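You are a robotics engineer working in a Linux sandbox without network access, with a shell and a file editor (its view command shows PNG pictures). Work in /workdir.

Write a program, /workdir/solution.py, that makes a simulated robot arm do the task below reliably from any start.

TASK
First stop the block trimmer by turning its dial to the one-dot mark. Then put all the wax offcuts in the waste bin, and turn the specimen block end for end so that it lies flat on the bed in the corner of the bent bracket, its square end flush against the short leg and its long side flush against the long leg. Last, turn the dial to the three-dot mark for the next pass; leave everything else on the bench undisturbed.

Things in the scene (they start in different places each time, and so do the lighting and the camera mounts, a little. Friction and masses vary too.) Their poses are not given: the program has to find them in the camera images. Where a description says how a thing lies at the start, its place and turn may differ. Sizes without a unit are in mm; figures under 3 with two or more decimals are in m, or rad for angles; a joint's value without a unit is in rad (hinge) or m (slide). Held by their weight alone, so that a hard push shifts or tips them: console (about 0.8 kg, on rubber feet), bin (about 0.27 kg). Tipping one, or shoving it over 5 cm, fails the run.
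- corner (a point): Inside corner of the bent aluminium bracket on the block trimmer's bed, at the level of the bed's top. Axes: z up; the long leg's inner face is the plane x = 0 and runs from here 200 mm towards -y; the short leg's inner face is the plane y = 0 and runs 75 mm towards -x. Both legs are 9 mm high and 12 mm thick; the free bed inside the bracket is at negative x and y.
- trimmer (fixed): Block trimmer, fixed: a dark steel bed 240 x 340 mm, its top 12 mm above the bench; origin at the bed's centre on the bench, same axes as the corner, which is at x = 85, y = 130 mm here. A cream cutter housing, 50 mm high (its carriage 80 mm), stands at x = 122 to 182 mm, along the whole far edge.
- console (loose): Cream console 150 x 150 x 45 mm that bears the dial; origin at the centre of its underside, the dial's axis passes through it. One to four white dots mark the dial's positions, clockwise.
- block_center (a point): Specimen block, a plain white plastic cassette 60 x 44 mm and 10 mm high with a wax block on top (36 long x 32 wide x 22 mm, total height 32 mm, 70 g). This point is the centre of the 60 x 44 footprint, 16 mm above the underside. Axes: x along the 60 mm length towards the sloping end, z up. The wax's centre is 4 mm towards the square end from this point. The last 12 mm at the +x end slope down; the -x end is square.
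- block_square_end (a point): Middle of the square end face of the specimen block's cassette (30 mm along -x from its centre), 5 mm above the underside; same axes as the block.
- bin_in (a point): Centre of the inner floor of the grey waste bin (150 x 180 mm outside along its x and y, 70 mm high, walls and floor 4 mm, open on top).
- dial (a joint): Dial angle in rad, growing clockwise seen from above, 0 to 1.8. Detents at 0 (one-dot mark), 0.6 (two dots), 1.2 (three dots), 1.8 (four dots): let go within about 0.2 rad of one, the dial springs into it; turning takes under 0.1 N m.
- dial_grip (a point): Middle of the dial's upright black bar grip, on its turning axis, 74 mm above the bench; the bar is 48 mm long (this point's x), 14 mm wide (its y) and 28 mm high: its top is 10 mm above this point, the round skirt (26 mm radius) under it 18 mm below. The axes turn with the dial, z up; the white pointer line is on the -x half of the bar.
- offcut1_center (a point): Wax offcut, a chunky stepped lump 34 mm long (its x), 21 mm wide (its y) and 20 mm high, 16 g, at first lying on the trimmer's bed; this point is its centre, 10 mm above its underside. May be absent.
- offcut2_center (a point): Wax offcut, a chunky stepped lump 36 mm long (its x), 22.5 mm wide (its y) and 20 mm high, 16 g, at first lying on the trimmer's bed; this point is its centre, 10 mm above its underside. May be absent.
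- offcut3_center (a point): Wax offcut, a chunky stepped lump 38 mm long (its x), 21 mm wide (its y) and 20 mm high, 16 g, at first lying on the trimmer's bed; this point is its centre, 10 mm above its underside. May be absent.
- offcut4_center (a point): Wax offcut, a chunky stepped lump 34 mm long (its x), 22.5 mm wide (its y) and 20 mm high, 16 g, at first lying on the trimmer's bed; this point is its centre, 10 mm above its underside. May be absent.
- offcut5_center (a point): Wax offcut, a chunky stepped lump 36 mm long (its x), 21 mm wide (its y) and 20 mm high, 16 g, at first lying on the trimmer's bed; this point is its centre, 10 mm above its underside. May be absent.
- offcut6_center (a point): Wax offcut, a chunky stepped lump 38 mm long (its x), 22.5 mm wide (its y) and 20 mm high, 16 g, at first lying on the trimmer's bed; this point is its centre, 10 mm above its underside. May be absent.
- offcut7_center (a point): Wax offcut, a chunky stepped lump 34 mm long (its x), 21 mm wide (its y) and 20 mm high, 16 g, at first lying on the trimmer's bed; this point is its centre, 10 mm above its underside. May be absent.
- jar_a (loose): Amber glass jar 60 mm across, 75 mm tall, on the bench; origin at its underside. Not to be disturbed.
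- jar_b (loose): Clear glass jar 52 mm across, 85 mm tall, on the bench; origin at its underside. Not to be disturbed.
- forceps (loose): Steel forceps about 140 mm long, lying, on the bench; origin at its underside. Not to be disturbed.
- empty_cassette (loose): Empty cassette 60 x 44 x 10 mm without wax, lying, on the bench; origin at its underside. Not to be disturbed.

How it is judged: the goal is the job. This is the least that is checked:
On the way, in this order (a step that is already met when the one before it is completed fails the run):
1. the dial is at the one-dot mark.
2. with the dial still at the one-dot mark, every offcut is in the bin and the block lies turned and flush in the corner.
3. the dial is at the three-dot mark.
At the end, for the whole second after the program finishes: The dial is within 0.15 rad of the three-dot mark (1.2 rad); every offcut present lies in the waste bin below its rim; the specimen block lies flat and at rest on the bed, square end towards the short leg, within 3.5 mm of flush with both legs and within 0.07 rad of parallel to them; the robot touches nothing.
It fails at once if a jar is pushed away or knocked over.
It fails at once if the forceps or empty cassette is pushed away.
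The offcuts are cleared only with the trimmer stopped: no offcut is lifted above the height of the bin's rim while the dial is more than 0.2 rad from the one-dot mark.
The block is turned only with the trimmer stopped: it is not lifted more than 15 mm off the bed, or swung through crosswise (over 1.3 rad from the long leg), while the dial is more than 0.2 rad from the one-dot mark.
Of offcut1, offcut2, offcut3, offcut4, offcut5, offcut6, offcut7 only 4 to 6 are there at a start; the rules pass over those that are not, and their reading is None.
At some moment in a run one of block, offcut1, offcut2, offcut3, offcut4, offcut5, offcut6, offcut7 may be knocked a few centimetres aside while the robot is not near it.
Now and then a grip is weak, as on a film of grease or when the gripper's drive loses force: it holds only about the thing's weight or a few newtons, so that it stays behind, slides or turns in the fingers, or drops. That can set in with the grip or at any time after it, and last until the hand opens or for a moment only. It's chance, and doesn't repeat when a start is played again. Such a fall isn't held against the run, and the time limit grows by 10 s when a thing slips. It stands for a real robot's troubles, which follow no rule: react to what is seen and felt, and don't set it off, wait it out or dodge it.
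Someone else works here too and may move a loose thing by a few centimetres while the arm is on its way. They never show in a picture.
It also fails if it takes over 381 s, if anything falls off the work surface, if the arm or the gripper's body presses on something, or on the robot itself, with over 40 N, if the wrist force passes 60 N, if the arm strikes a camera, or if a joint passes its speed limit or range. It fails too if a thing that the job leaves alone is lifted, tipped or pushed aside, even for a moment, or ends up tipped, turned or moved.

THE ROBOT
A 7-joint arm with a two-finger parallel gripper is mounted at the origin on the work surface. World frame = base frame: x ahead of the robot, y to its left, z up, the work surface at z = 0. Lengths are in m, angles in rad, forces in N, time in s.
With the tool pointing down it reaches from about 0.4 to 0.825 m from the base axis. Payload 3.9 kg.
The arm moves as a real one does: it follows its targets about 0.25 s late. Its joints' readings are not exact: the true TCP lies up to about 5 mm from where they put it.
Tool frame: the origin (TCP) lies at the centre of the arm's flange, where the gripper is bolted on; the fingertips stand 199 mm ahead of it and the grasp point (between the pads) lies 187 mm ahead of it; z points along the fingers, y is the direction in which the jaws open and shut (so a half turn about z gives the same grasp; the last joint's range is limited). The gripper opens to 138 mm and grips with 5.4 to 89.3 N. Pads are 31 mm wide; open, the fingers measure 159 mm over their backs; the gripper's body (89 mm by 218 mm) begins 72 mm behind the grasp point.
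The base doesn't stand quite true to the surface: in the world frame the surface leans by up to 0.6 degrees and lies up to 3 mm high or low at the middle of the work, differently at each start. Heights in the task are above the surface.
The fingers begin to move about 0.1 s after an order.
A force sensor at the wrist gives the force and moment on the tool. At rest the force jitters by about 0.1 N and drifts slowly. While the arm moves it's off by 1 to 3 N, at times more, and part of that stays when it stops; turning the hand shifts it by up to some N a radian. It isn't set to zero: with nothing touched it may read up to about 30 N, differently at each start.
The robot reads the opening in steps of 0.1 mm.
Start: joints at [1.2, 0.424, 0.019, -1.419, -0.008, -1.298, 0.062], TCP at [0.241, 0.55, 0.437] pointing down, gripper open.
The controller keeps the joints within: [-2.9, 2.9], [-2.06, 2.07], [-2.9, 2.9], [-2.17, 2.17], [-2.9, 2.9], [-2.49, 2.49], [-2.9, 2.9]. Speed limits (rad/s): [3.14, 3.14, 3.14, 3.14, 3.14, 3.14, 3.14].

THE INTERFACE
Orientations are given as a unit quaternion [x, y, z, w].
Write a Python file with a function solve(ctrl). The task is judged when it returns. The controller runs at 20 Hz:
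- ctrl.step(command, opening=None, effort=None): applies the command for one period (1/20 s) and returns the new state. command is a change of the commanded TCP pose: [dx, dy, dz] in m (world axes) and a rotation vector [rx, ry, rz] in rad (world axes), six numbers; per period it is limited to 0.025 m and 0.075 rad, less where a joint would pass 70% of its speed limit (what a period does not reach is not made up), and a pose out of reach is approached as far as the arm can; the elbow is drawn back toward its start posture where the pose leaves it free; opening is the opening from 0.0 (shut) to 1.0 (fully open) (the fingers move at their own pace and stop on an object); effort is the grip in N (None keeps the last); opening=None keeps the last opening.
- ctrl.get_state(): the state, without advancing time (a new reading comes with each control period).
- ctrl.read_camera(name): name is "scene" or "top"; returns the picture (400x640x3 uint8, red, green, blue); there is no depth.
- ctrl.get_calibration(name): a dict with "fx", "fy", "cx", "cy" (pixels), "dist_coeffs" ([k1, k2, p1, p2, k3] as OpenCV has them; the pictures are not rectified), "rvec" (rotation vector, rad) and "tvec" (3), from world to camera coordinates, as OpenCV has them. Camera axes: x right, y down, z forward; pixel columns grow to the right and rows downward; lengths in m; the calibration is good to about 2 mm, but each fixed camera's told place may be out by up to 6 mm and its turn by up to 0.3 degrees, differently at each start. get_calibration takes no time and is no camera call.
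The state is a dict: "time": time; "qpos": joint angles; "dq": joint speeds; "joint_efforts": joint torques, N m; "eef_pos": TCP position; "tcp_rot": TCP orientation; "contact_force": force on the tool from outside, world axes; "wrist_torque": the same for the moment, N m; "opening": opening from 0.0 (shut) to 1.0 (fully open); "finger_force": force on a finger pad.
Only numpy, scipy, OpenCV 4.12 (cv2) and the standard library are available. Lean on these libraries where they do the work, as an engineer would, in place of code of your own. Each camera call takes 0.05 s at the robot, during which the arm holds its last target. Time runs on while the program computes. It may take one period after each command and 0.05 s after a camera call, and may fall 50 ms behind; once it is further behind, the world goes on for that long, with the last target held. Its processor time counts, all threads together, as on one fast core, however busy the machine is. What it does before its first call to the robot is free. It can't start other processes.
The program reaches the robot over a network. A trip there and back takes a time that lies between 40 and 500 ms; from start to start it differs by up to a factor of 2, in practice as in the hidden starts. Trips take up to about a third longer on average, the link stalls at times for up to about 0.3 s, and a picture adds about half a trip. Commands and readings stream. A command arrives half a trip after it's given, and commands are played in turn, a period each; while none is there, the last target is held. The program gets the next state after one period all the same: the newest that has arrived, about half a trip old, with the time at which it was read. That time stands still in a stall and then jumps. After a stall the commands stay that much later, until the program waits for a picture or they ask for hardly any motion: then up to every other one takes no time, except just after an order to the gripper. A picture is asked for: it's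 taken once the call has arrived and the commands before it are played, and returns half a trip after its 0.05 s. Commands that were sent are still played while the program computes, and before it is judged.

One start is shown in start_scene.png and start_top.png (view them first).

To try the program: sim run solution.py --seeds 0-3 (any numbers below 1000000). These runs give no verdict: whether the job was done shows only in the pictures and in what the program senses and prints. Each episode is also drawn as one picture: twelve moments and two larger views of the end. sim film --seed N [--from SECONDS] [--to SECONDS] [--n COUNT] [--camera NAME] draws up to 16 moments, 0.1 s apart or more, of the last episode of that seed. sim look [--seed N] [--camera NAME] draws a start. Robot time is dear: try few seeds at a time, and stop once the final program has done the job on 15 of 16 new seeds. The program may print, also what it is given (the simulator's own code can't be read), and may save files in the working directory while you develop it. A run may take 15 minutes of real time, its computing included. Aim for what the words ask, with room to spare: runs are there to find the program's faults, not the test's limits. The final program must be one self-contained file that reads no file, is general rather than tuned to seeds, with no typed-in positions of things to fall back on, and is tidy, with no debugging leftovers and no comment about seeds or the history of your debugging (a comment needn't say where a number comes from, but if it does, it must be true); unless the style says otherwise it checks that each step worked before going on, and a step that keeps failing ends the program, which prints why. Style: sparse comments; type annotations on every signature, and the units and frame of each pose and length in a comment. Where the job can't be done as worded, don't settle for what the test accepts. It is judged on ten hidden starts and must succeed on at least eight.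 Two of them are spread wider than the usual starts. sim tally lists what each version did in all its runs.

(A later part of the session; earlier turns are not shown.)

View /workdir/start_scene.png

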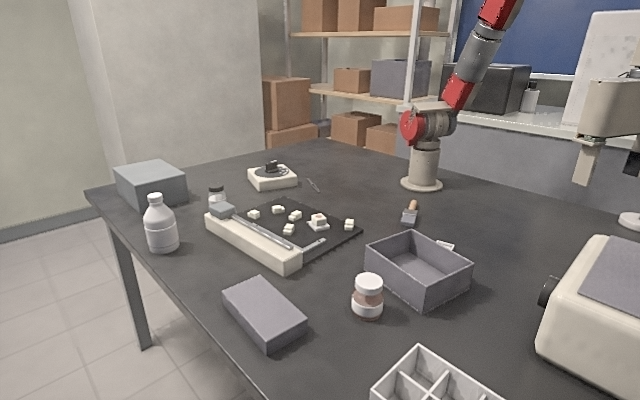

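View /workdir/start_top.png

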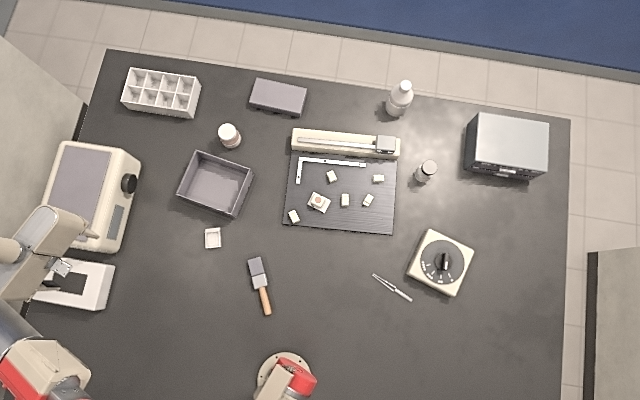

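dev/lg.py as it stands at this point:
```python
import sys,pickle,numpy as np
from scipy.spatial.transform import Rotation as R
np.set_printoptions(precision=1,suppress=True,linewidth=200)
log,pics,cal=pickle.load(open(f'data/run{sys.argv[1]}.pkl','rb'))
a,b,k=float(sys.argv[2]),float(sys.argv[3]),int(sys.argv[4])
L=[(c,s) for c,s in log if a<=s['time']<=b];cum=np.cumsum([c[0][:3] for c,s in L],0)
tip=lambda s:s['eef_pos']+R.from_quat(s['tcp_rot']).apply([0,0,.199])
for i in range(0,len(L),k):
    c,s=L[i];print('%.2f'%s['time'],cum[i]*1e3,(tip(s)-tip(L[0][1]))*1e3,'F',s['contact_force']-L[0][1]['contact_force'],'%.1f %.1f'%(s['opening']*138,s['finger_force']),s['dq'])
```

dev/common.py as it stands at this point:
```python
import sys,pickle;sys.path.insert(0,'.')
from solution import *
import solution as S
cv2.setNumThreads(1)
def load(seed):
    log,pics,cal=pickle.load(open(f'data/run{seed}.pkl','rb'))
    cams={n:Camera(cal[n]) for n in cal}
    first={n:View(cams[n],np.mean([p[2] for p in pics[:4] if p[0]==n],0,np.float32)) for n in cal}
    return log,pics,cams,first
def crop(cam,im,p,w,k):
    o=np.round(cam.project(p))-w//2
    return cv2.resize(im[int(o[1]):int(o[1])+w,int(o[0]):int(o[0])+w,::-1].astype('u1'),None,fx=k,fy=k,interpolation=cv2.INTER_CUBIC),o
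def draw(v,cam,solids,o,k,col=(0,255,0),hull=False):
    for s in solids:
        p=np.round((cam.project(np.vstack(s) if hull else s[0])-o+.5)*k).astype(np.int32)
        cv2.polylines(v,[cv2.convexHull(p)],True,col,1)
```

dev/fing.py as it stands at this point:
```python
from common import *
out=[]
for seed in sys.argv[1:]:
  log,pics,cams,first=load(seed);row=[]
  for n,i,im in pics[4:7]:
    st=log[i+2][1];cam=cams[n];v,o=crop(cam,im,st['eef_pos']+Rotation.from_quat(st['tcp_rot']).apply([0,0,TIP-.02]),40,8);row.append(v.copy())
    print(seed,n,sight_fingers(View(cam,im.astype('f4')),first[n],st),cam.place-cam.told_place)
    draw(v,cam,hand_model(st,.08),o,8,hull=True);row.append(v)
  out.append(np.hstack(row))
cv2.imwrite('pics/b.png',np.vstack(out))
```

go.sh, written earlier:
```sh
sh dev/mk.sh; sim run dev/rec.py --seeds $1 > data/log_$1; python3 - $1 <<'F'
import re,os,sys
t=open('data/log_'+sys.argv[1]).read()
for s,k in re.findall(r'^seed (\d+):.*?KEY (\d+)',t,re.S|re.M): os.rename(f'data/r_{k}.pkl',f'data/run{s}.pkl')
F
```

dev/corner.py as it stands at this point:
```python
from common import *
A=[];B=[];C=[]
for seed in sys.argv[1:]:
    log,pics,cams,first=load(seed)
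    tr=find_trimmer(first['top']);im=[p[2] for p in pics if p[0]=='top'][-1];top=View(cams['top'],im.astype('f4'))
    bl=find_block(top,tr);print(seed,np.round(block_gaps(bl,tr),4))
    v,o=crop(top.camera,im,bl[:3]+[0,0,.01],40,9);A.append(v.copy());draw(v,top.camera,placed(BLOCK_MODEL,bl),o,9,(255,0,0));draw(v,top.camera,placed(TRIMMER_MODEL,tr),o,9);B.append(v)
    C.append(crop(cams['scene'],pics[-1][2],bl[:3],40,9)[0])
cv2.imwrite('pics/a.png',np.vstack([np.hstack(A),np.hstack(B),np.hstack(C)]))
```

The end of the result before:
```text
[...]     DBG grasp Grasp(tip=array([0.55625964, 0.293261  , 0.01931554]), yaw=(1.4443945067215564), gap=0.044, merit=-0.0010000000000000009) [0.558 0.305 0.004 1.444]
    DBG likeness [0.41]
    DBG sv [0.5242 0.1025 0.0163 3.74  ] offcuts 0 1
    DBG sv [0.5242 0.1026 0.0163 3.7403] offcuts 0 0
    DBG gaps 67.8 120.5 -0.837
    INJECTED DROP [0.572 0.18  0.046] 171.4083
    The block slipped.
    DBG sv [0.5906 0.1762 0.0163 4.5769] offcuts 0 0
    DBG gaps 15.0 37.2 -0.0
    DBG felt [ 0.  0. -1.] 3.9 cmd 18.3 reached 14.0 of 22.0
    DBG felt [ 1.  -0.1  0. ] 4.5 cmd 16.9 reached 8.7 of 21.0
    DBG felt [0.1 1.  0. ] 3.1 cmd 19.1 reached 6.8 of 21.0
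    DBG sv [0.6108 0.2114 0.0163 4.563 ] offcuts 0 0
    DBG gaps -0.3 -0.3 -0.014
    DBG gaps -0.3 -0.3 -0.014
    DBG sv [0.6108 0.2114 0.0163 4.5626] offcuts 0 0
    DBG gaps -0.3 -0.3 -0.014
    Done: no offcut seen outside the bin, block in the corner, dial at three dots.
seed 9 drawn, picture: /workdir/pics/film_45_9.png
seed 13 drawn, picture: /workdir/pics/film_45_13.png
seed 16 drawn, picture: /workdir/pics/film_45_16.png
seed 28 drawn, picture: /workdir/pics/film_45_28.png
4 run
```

```bash
cd /workdir; sed -i "s/: os.rename(f'data\/r_{k}.pkl',f'data\/run{s}.pkl')/: os.path.exists(f'data\/r_{k}.pkl') and os.rename(f'data\/r_{k}.pkl',f'data\/run{s}.pkl')/" dev/go.sh; mv data/r_19437.pkl data/run101.pkl; mv data/r_29805.pkl data/run102.pkl; mv data/r_22380.pkl data/run103.pkl
cat >> dev/common.py <<'E'
def calibrated(seed):
    log,pics,cams,first=load(seed)
    if str(seed)!='3':
      for n,i,im in pics[4:7]: sight_fingers(View(cams[n],im.astype('f4')),first[n],log[i+2][1])
    return log,pics,cams,first,find_trimmer(first['top'],first['scene'])
E
sed -i 's/log,pics,cams,first=load(seed)/log,pics,cams,first,tr=calibrated(seed)/; s/tr=find_trimmer(first\[.top.\]);//' dev/corner.py
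python3 dev/corner.py 102 103 22 13 28 | grep -v DBG; sim film --seed 100 --from 370 --to 381 --n 2 --camera top; grep -B8 -A2 "13.6 of 18" data/log_100-103; python3 - <<'E'
import pickle,numpy as np
log=pickle.load(open('data/run13.pkl','rb'))[0]
F=np.array([s['contact_force'] for c,s in log]);T=np.array([s['time'] for c,s in log]);n=np.linalg.norm(F-np.median(F,0),axis=1);print(T[n>20],n.max())
E
```

View /workdir/pics/a.png

```text
102 [ 0.0004  0.0002 -0.1008]
103 [-0.0011  0.0013 -0.0002]
22 [-0.0008  0.0007 -0.0176]
13 [-0.0008  0.0007  0.0195]
28 [-0.0003 -0.0003 -0.0145]
picture: /workdir/pics/part_0_100.png
    DBG block 14.144727 [0.365, 0.508]
    DBG cand 0.58 1.03 0.38
    DBG cand 0.94 1.03 0.45
    DBG survey console [ 0.4668 -0.3913 -0.0034  0.1309] block [ 0.5597 -0.1129  0.0086  6.0589] offcuts 2 2
    DBG dial -0.03 92
    DBG grasp Grasp(tip=array([ 0.604     , -0.19      ,  0.01561815]), yaw=np.float64(3.885780586188048e-16), gap=0.057999999999999996, merit=0.003799999999999998) [ 0.604 -0.19   0.009  1.571]
    DBG trim [-0.   0.1  1.2] [-0.002 -0.003  0.   ] [-0.22  0.64 -0.06 -1.52  0.04 -0.99 -0.29] 120.2
    DBG likeness [0.88 0.96 0.98]
    DBG felt [ 0.  0. -1.] 8.2 cmd 17.8 reached 13.6 of 18.0
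    DBG gap 0.03778901003052769
    DBG likeness [0.97]
[182.7083 182.7583 182.8    182.8667 182.9    182.9333 183.0083 183.0667
 183.0833 183.0833 183.0833 183.2667 183.3    183.3417 183.3833 183.4333
 183.5083 183.5333 183.5833 183.6333 183.7167 183.7667 183.8083 183.8583
 183.9083 183.9583 184.0083 184.05   184.0917 184.1417 184.2083 184.2583
 184.3083 184.3417 184.3917 184.4583 184.5167 184.5583 184.6083 184.6583
 184.6833 184.7417 184.8083 184.8667 184.9083 184.9583 184.9667 185.0167
 185.1083 185.1583 185.2083 185.2583 185.3083 185.3583 185.4083 185.4583
 185.5083 185.5417 185.5917] 50.26427876909094
```

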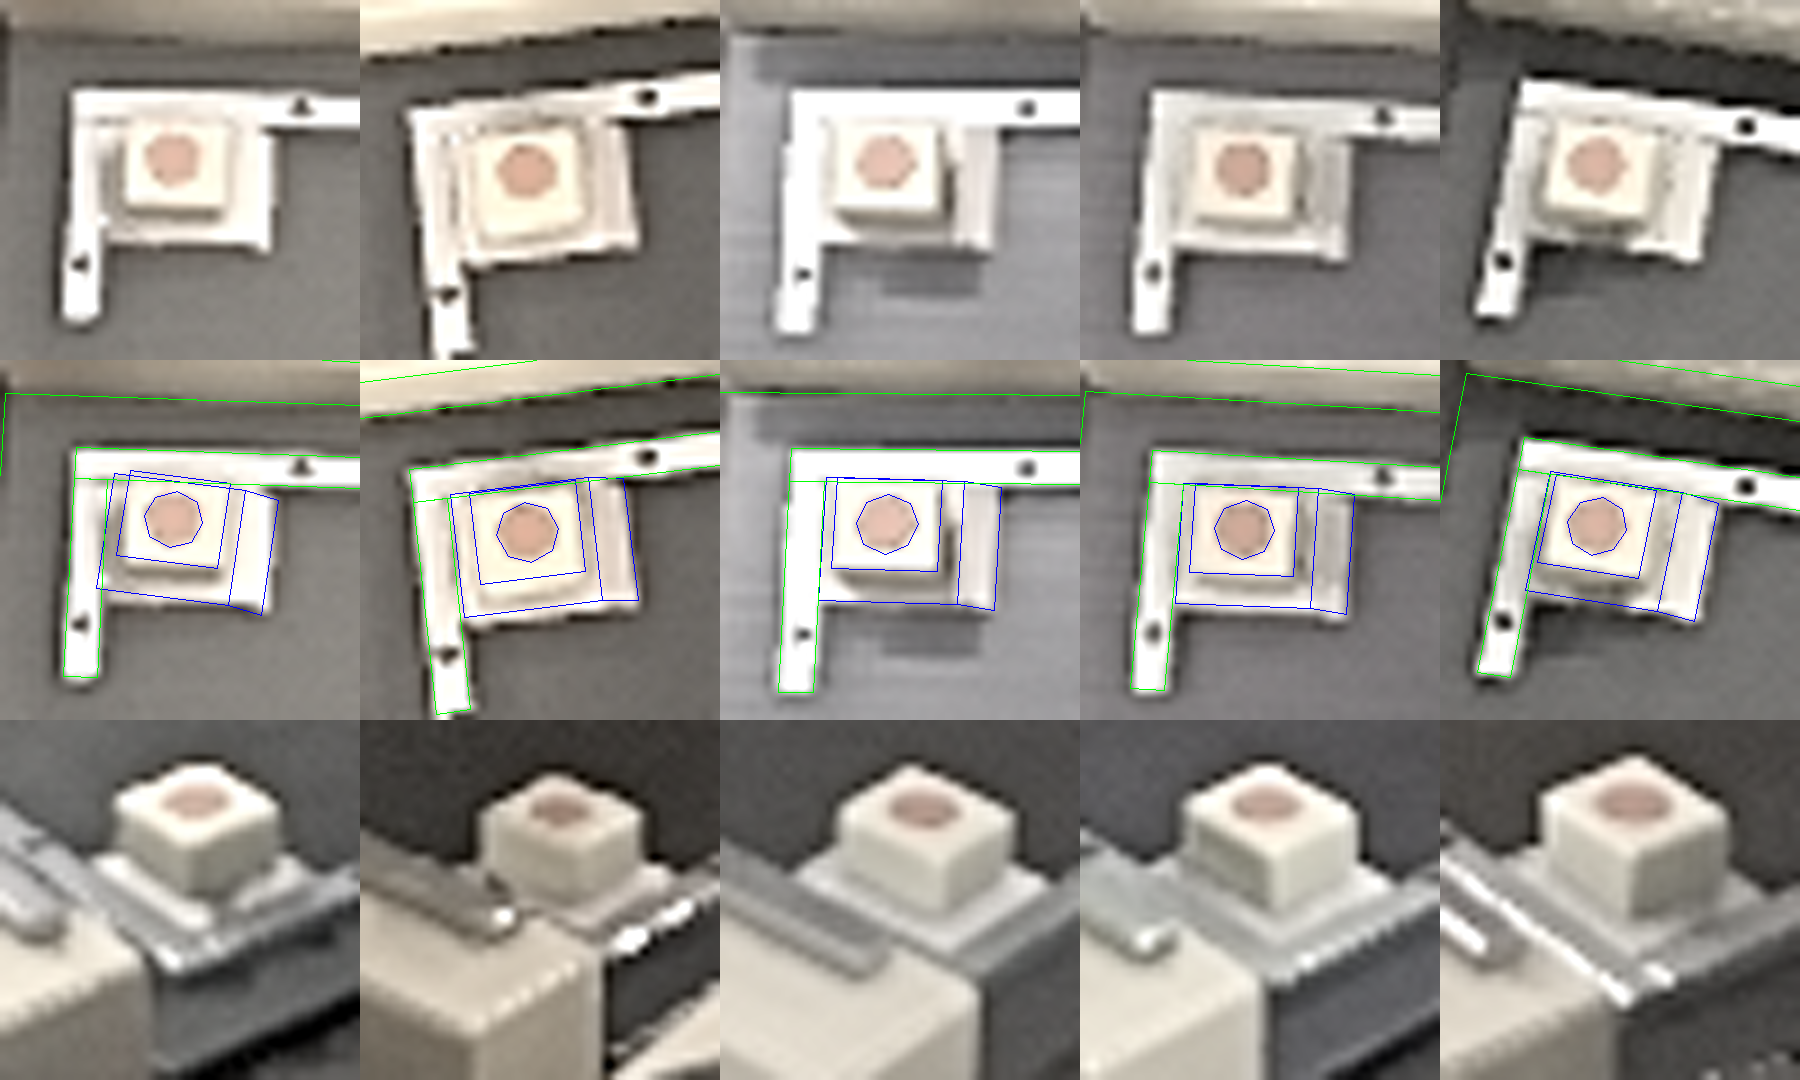

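```bash
cd /workdir; python3 dev/lg.py 13 176.5 187 5; cat > dev/yaw.py <<'E'
from common import *
def est(top,pose,tr,power,z=.015):
    hidden=View(top.camera,top.silhouette(placed(TRIMMER_MODEL[1:4],tr),2).astype('f4'))
    local=grid((-.037,.037,-.029,.029),z,.001);T=np.arange(-.2,.201,.01);sc=[]
    g=View(top.camera,cv2.GaussianBlur(top.image.mean(2),(0,0),.6))
    for t in T:
        P=to_world(pose+[0,0,0,t],local);w=1-hidden.sample(P);w*=np.hypot(local[...,0]+.004,local[...,1])>-1
        gx,gy=np.gradient(g.sample(P))
        sc.append(np.sum(abs((gx*w).sum(1))**power)+np.sum(abs((gy*w).sum(0))**power))
    return T[np.argmax(sc)]
for seed in (3,9,13,16,20,22,23,28,101,102,103):
    log,pics,cams,first,tr=calibrated(seed);r=[]
    for im in [p[2] for p in pics if p[0]=='top'][-2:]:
        top=View(cams['top'],im.astype('f4'));bl=find_block(top,tr);t=block_gaps(bl,tr)[2]
        r+=[t]+[t+est(top,bl,tr,p) for p in(2,3)]
    print('Y',seed,np.round(r,3))
E
python3 dev/yaw.py | grep ^Y; cat > dev/show.py <<'E'
from common import *
log,pics,cams,first,tr=calibrated(sys.argv[1]);t=float(sys.argv[2])
im=[p[2] for p in pics if p[0]=='top' and log[min(p[1],len(log)-1)][1]['time']<t][-1];top=View(cams['top'],im.astype('f4'))
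bl=find_block(top,tr);of=find_offcuts(top,first['top'],tr,placed(BLOCK_MODEL,bl),0)[0]
v,o=crop(top.camera,im,tr[:3],150,6)
for p in of:draw(v,top.camera,placed(OFFCUT_MODEL,p),o,6,(0,0,255))
draw(v,top.camera,placed(BLOCK_MODEL,bl),o,6,(255,0,0));cv2.imwrite('pics/b.png',v)
E
python3 dev/show.py 102 118 >/dev/null; python3 dev/fing.py 102 >/dev/null; cp pics/b.png pics/c.png; python3 dev/show.py 102 118 >/dev/null
```

View /workdir/pics/b.png

View /workdir/pics/c.png

```text
176.50 [0. 0. 0.] [0. 0. 0.] F [0. 0. 0.] 30.9 24.7 [ 0.   0.   0.   0.1  0.  -0.   0. ]
176.75 [0. 0. 0.] [ 3.2  4.5 -0. ] F [ 0.8  0.3 -0.1] 30.9 25.0 [ 0.  0. -0.  0.  0. -0.  0.]
177.00 [0. 0. 0.] [3.9 4.  0. ] F [ 0.6 -0.2 -0.5] 30.9 25.0 [ 0.  0. -0.  0.  0. -0. -0.]
177.25 [ 0.   0.  -0.1] [4.  4.  0.1] F [ 0.6  0.  -0.7] 30.9 25.0 [ 0.  0. -0.  0.  0. -0. -0.]
177.47 [ 0.   0.  -1.2] [4.1 4.  0.1] F [ 0.6  0.1 -0.7] 30.9 25.0 [ 0.  0. -0.  0.  0.  0. -0.]
177.75 [ 0.   0.  -2.9] [4.1 4.  0. ] F [ 0.5  0.1 -0.8] 30.9 25.0 [ 0.  0. -0.  0.  0.  0. -0.]
178.00 [ 0.   0.  -4.7] [ 4.1  4.  -0. ] F [0.4 0.1 0.8] 30.9 25.0 [ 0.  0. -0.  0.  0. -0. -0.]
178.26 [0.  0.  1.2] [ 4.2  4.  -0.2] F [-0.9  0.4  8.4] 30.9 25.0 [ 0.  0. -0.  0.  0. -0. -0.]
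178.50 [0.  0.  2.7] [ 4.2  4.  -0.3] F [-2.7  0.6 15.3] 30.9 25.0 [ 0.  0. -0.  0.  0. -0. -0.]
178.75 [0.  0.  2.7] [ 4.9  4.  -0.2] F [-2.1  0.1 13.1] 30.9 25.0 [ 0.  0. -0.  0.  0.  0. -0.]
179.01 [0.  0.  2.7] [ 5.   4.  -0.1] F [ 0.8 -0.1  4. ] 30.9 25.0 [ 0.  0. -0.  0.  0. -0. -0.]
179.26 [0.  0.  2.7] [ 4.9  4.  -0.1] F [ 0.8 -0.2  3.6] 30.9 25.0 [ 0. -0. -0. -0.  0.  0. -0.]
179.48 [0.  0.  2.7] [3.4 4.2 0.1] F [ 0.5 -0.2 -0.8] 30.9 25.0 [ 0. -0. -0.  0.  0. -0. -0.]
179.76 [0.  0.  2.7] [3.5 4.  1.9] F [ 0.4 -0.1 -0.4] 30.9 25.0 [ 0. -0. -0.  0.  0. -0. -0.]
180.01 [0.  0.  2.7] [3.6 3.9 2.7] F [ 0.3  0.1 -0.7] 30.9 25.0 [ 0. -0. -0.  0.  0.  0. -0.]
180.25 [0.  0.  2.7] [3.9 4.  2.9] F [ 0.5 -0.  -0.6] 30.9 25.0 [ 0.  0. -0. -0.  0. -0. -0.]
180.50 [0.  0.  2.7] [3.9 4.  2.9] F [ 0.5  0.  -0.6] 30.9 25.0 [ 0.  0. -0. -0.  0. -0. -0.]
180.74 [ 1.8 -0.1  2.7] [3.8 3.9 3. ] F [ 0.4 -0.  -0.6] 30.9 25.0 [ 0. -0. -0. -0.  0. -0. -0.]
180.99 [ 3.6 -0.2  2.7] [4.4 4.  3.7] F [ 0.7 -0.1 -1.1] 30.9 25.0 [ 0.  0. -0.  0. -0.  0. -0.]
181.26 [ 5.3 -0.3  2.7] [7.  4.6 5.2] F [ 0.5  0.1 -0.3] 30.9 25.0 [-0. -0.  0.  0.  0. -0. -0.]
181.51 [ 7.1 -0.5  2.7] [8.6 5.  5.7] F [ 1.1  0.  -0.4] 30.9 25.0 [ 0.  0.  0.  0. -0. -0. -0.]
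181.76 [ 8.9 -0.6  2.7] [9.7 4.1 3.5] F [ 0.4  0.3 -0.6] 30.9 25.0 [-0.  0. -0.  0. -0. -0. -0.]
182.00 [10.7 -0.7  2.7] [11.4  3.4  2.9] F [ 0.3  0.2 -0.7] 30.9 25.0 [-0.  0.  0.  0.  0. -0. -0.]
182.26 [12.4 -0.8  2.7] [12.2  2.8  2.8] F [ 0.4  0.5 -0.4] 30.9 25.0 [-0.  0. -0.  0. -0. -0. -0.]
182.51 [ 8.6 -0.6  2.7] [12.5  2.7  2.2] F [-3.6  0.4  0. ] 30.9 24.6 [-0.  0.  0.  0.  0. -0.  0.]
182.76 [ 8.6 -0.6  2.7] [6.8 2.9 4.9] F [-27.6   1.3  32.4] 10.9 26.5 [ 0.   0.   0.   0.1 -0.  -0.2 -0.1]
183.01 [ 8.6 -0.6  2.7] [6.7 2.9 4.8] F [-24.5   1.6  29.9] 10.8 29.4 [ 0. -0.  0. -0. -0.  0.  0.]
183.27 [ 8.6 -0.6  2.7] [6.7 2.9 4.9] F [-24.2   1.2  28.5] 10.8 28.4 [ 0. -0. -0. -0. -0. -0.  0.]
183.51 [ 8.7 -0.2  2.7] [6.6 2.9 4.8] F [-22.9   1.4  28.5] 10.8 28.8 [ 0. -0.  0. -0.  0.  0.  0.]
183.77 [8.8 1.5 2.7] [6.6 2.9 4.8] F [-22.9   1.3  28.6] 10.8 28.8 [-0. -0.  0. -0. -0. -0. -0.]
184.01 [8.9 3.3 2.7] [6.6 3.  4.8] F [-22.3  -0.1  28. ] 10.8 28.6 [ 0. -0. -0. -0. -0.  0.  0.]
184.26 [ 8.7 -0.4  2.7] [6.6 3.1 4.8] F [-21.7  -2.6  27.4] 10.8 28.1 [ 0.  0. -0. -0. -0.  0.  0.]
184.52 [ 8.7 -0.4 -0.3] [6.6 3.2 4.8] F [-20.8  -3.5  26.5] 10.8 27.2 [ 0.  0. -0.  0. -0.  0.  0.]
184.74 [ 8.7 -0.4 -0.3] [6.6 3.2 4.8] F [-21.2  -2.7  26.7] 10.8 27.4 [-0. -0.  0.  0. -0. -0. -0.]
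184.97 [ 8.7 -0.4 -0.3] [6.5 3.1 4.7] F [-21.9  -1.8  29.5] 10.8 29.3 [-0. -0.  0. -0. -0.  0. -0.]
185.26 [ 8.7 -0.4 -0.3] [6.5 3.1 4.7] F [-22.2  -1.5  30.8] 10.8 29.9 [-0. -0. -0.  0. -0. -0.  0.]
185.51 [ 8.7 -0.4 -0.3] [6.5 3.1 4.7] F [-22.3  -1.6  30.7] 10.8 29.9 [ 0. -0. -0. -0. -0.  0.  0.]
185.72 [ 8.7 -0.4 -0.3] [20.4  4.4  3.7] F [ 2.4 -0.1  2. ] 43.0 0.9 [-0.  -0.  -0.  -0.   0.   0.2 -0. ]
186.01 [ 8.7 -0.4 -0.3] [15.4  2.9  1.1] F [ 0.6 -0.2  0.4] 50.0 0.0 [ 0.  0.  0. -0. -0.  0.  0.]
186.25 [ 8.7 -0.4  2.9] [13.6  3.5  0.3] F [ 0.6  0.2 -0.1] 50.0 0.0 [ 0.  0. -0. -0. -0.  0.  0.]
186.49 [ 8.7 -0.4 21.6] [12.9  5.   0.1] F [0.7 0.4 0.3] 50.0 0.0 [-0. -0. -0. -0.  0. -0.  0.]
186.74 [ 8.7 -0.4 33.9] [10.1  4.3  0.1] F [ 0.3  0.1 -0.6] 50.0 0.0 [-0.  -0.   0.  -0.   0.  -0.1 -0. ]
186.99 [ 8.7 -0.4 70.3] [10.3  3.6 16.3] F [ 0.7 -0.1  1. ] 50.0 0.0 [-0.  -0.1 -0.   0.1 -0.  -0.  -0. ]
Y 3 [-0.004 -0.014 -0.014 -0.005 -0.015 -0.015]
Y 9 [-0.003  0.017  0.017 -0.003  0.017  0.017]
Y 13 [0.013 0.013 0.013 0.02  0.01  0.01 ]
Y 16 [ 0.   -0.01 -0.01  0.   -0.01 -0.01]
Y 20 [-0.    -0.02  -0.02  -0.001 -0.021 -0.001]
Y 22 [-0.019  0.011  0.001 -0.018  0.002  0.002]
Y 23 [-0.007  0.033  0.033 -0.008  0.032  0.022]
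Y 28 [-0.011  0.019  0.019 -0.015  0.025  0.015]
Y 101 [ 0.009 -0.011 -0.011  0.009 -0.011 -0.011]
Y 102 [-0.102  0.028  0.028 -0.101  0.029  0.029]
Y 103 [ 0.001  0.011  0.011 -0.     0.01  -0.   ]
```

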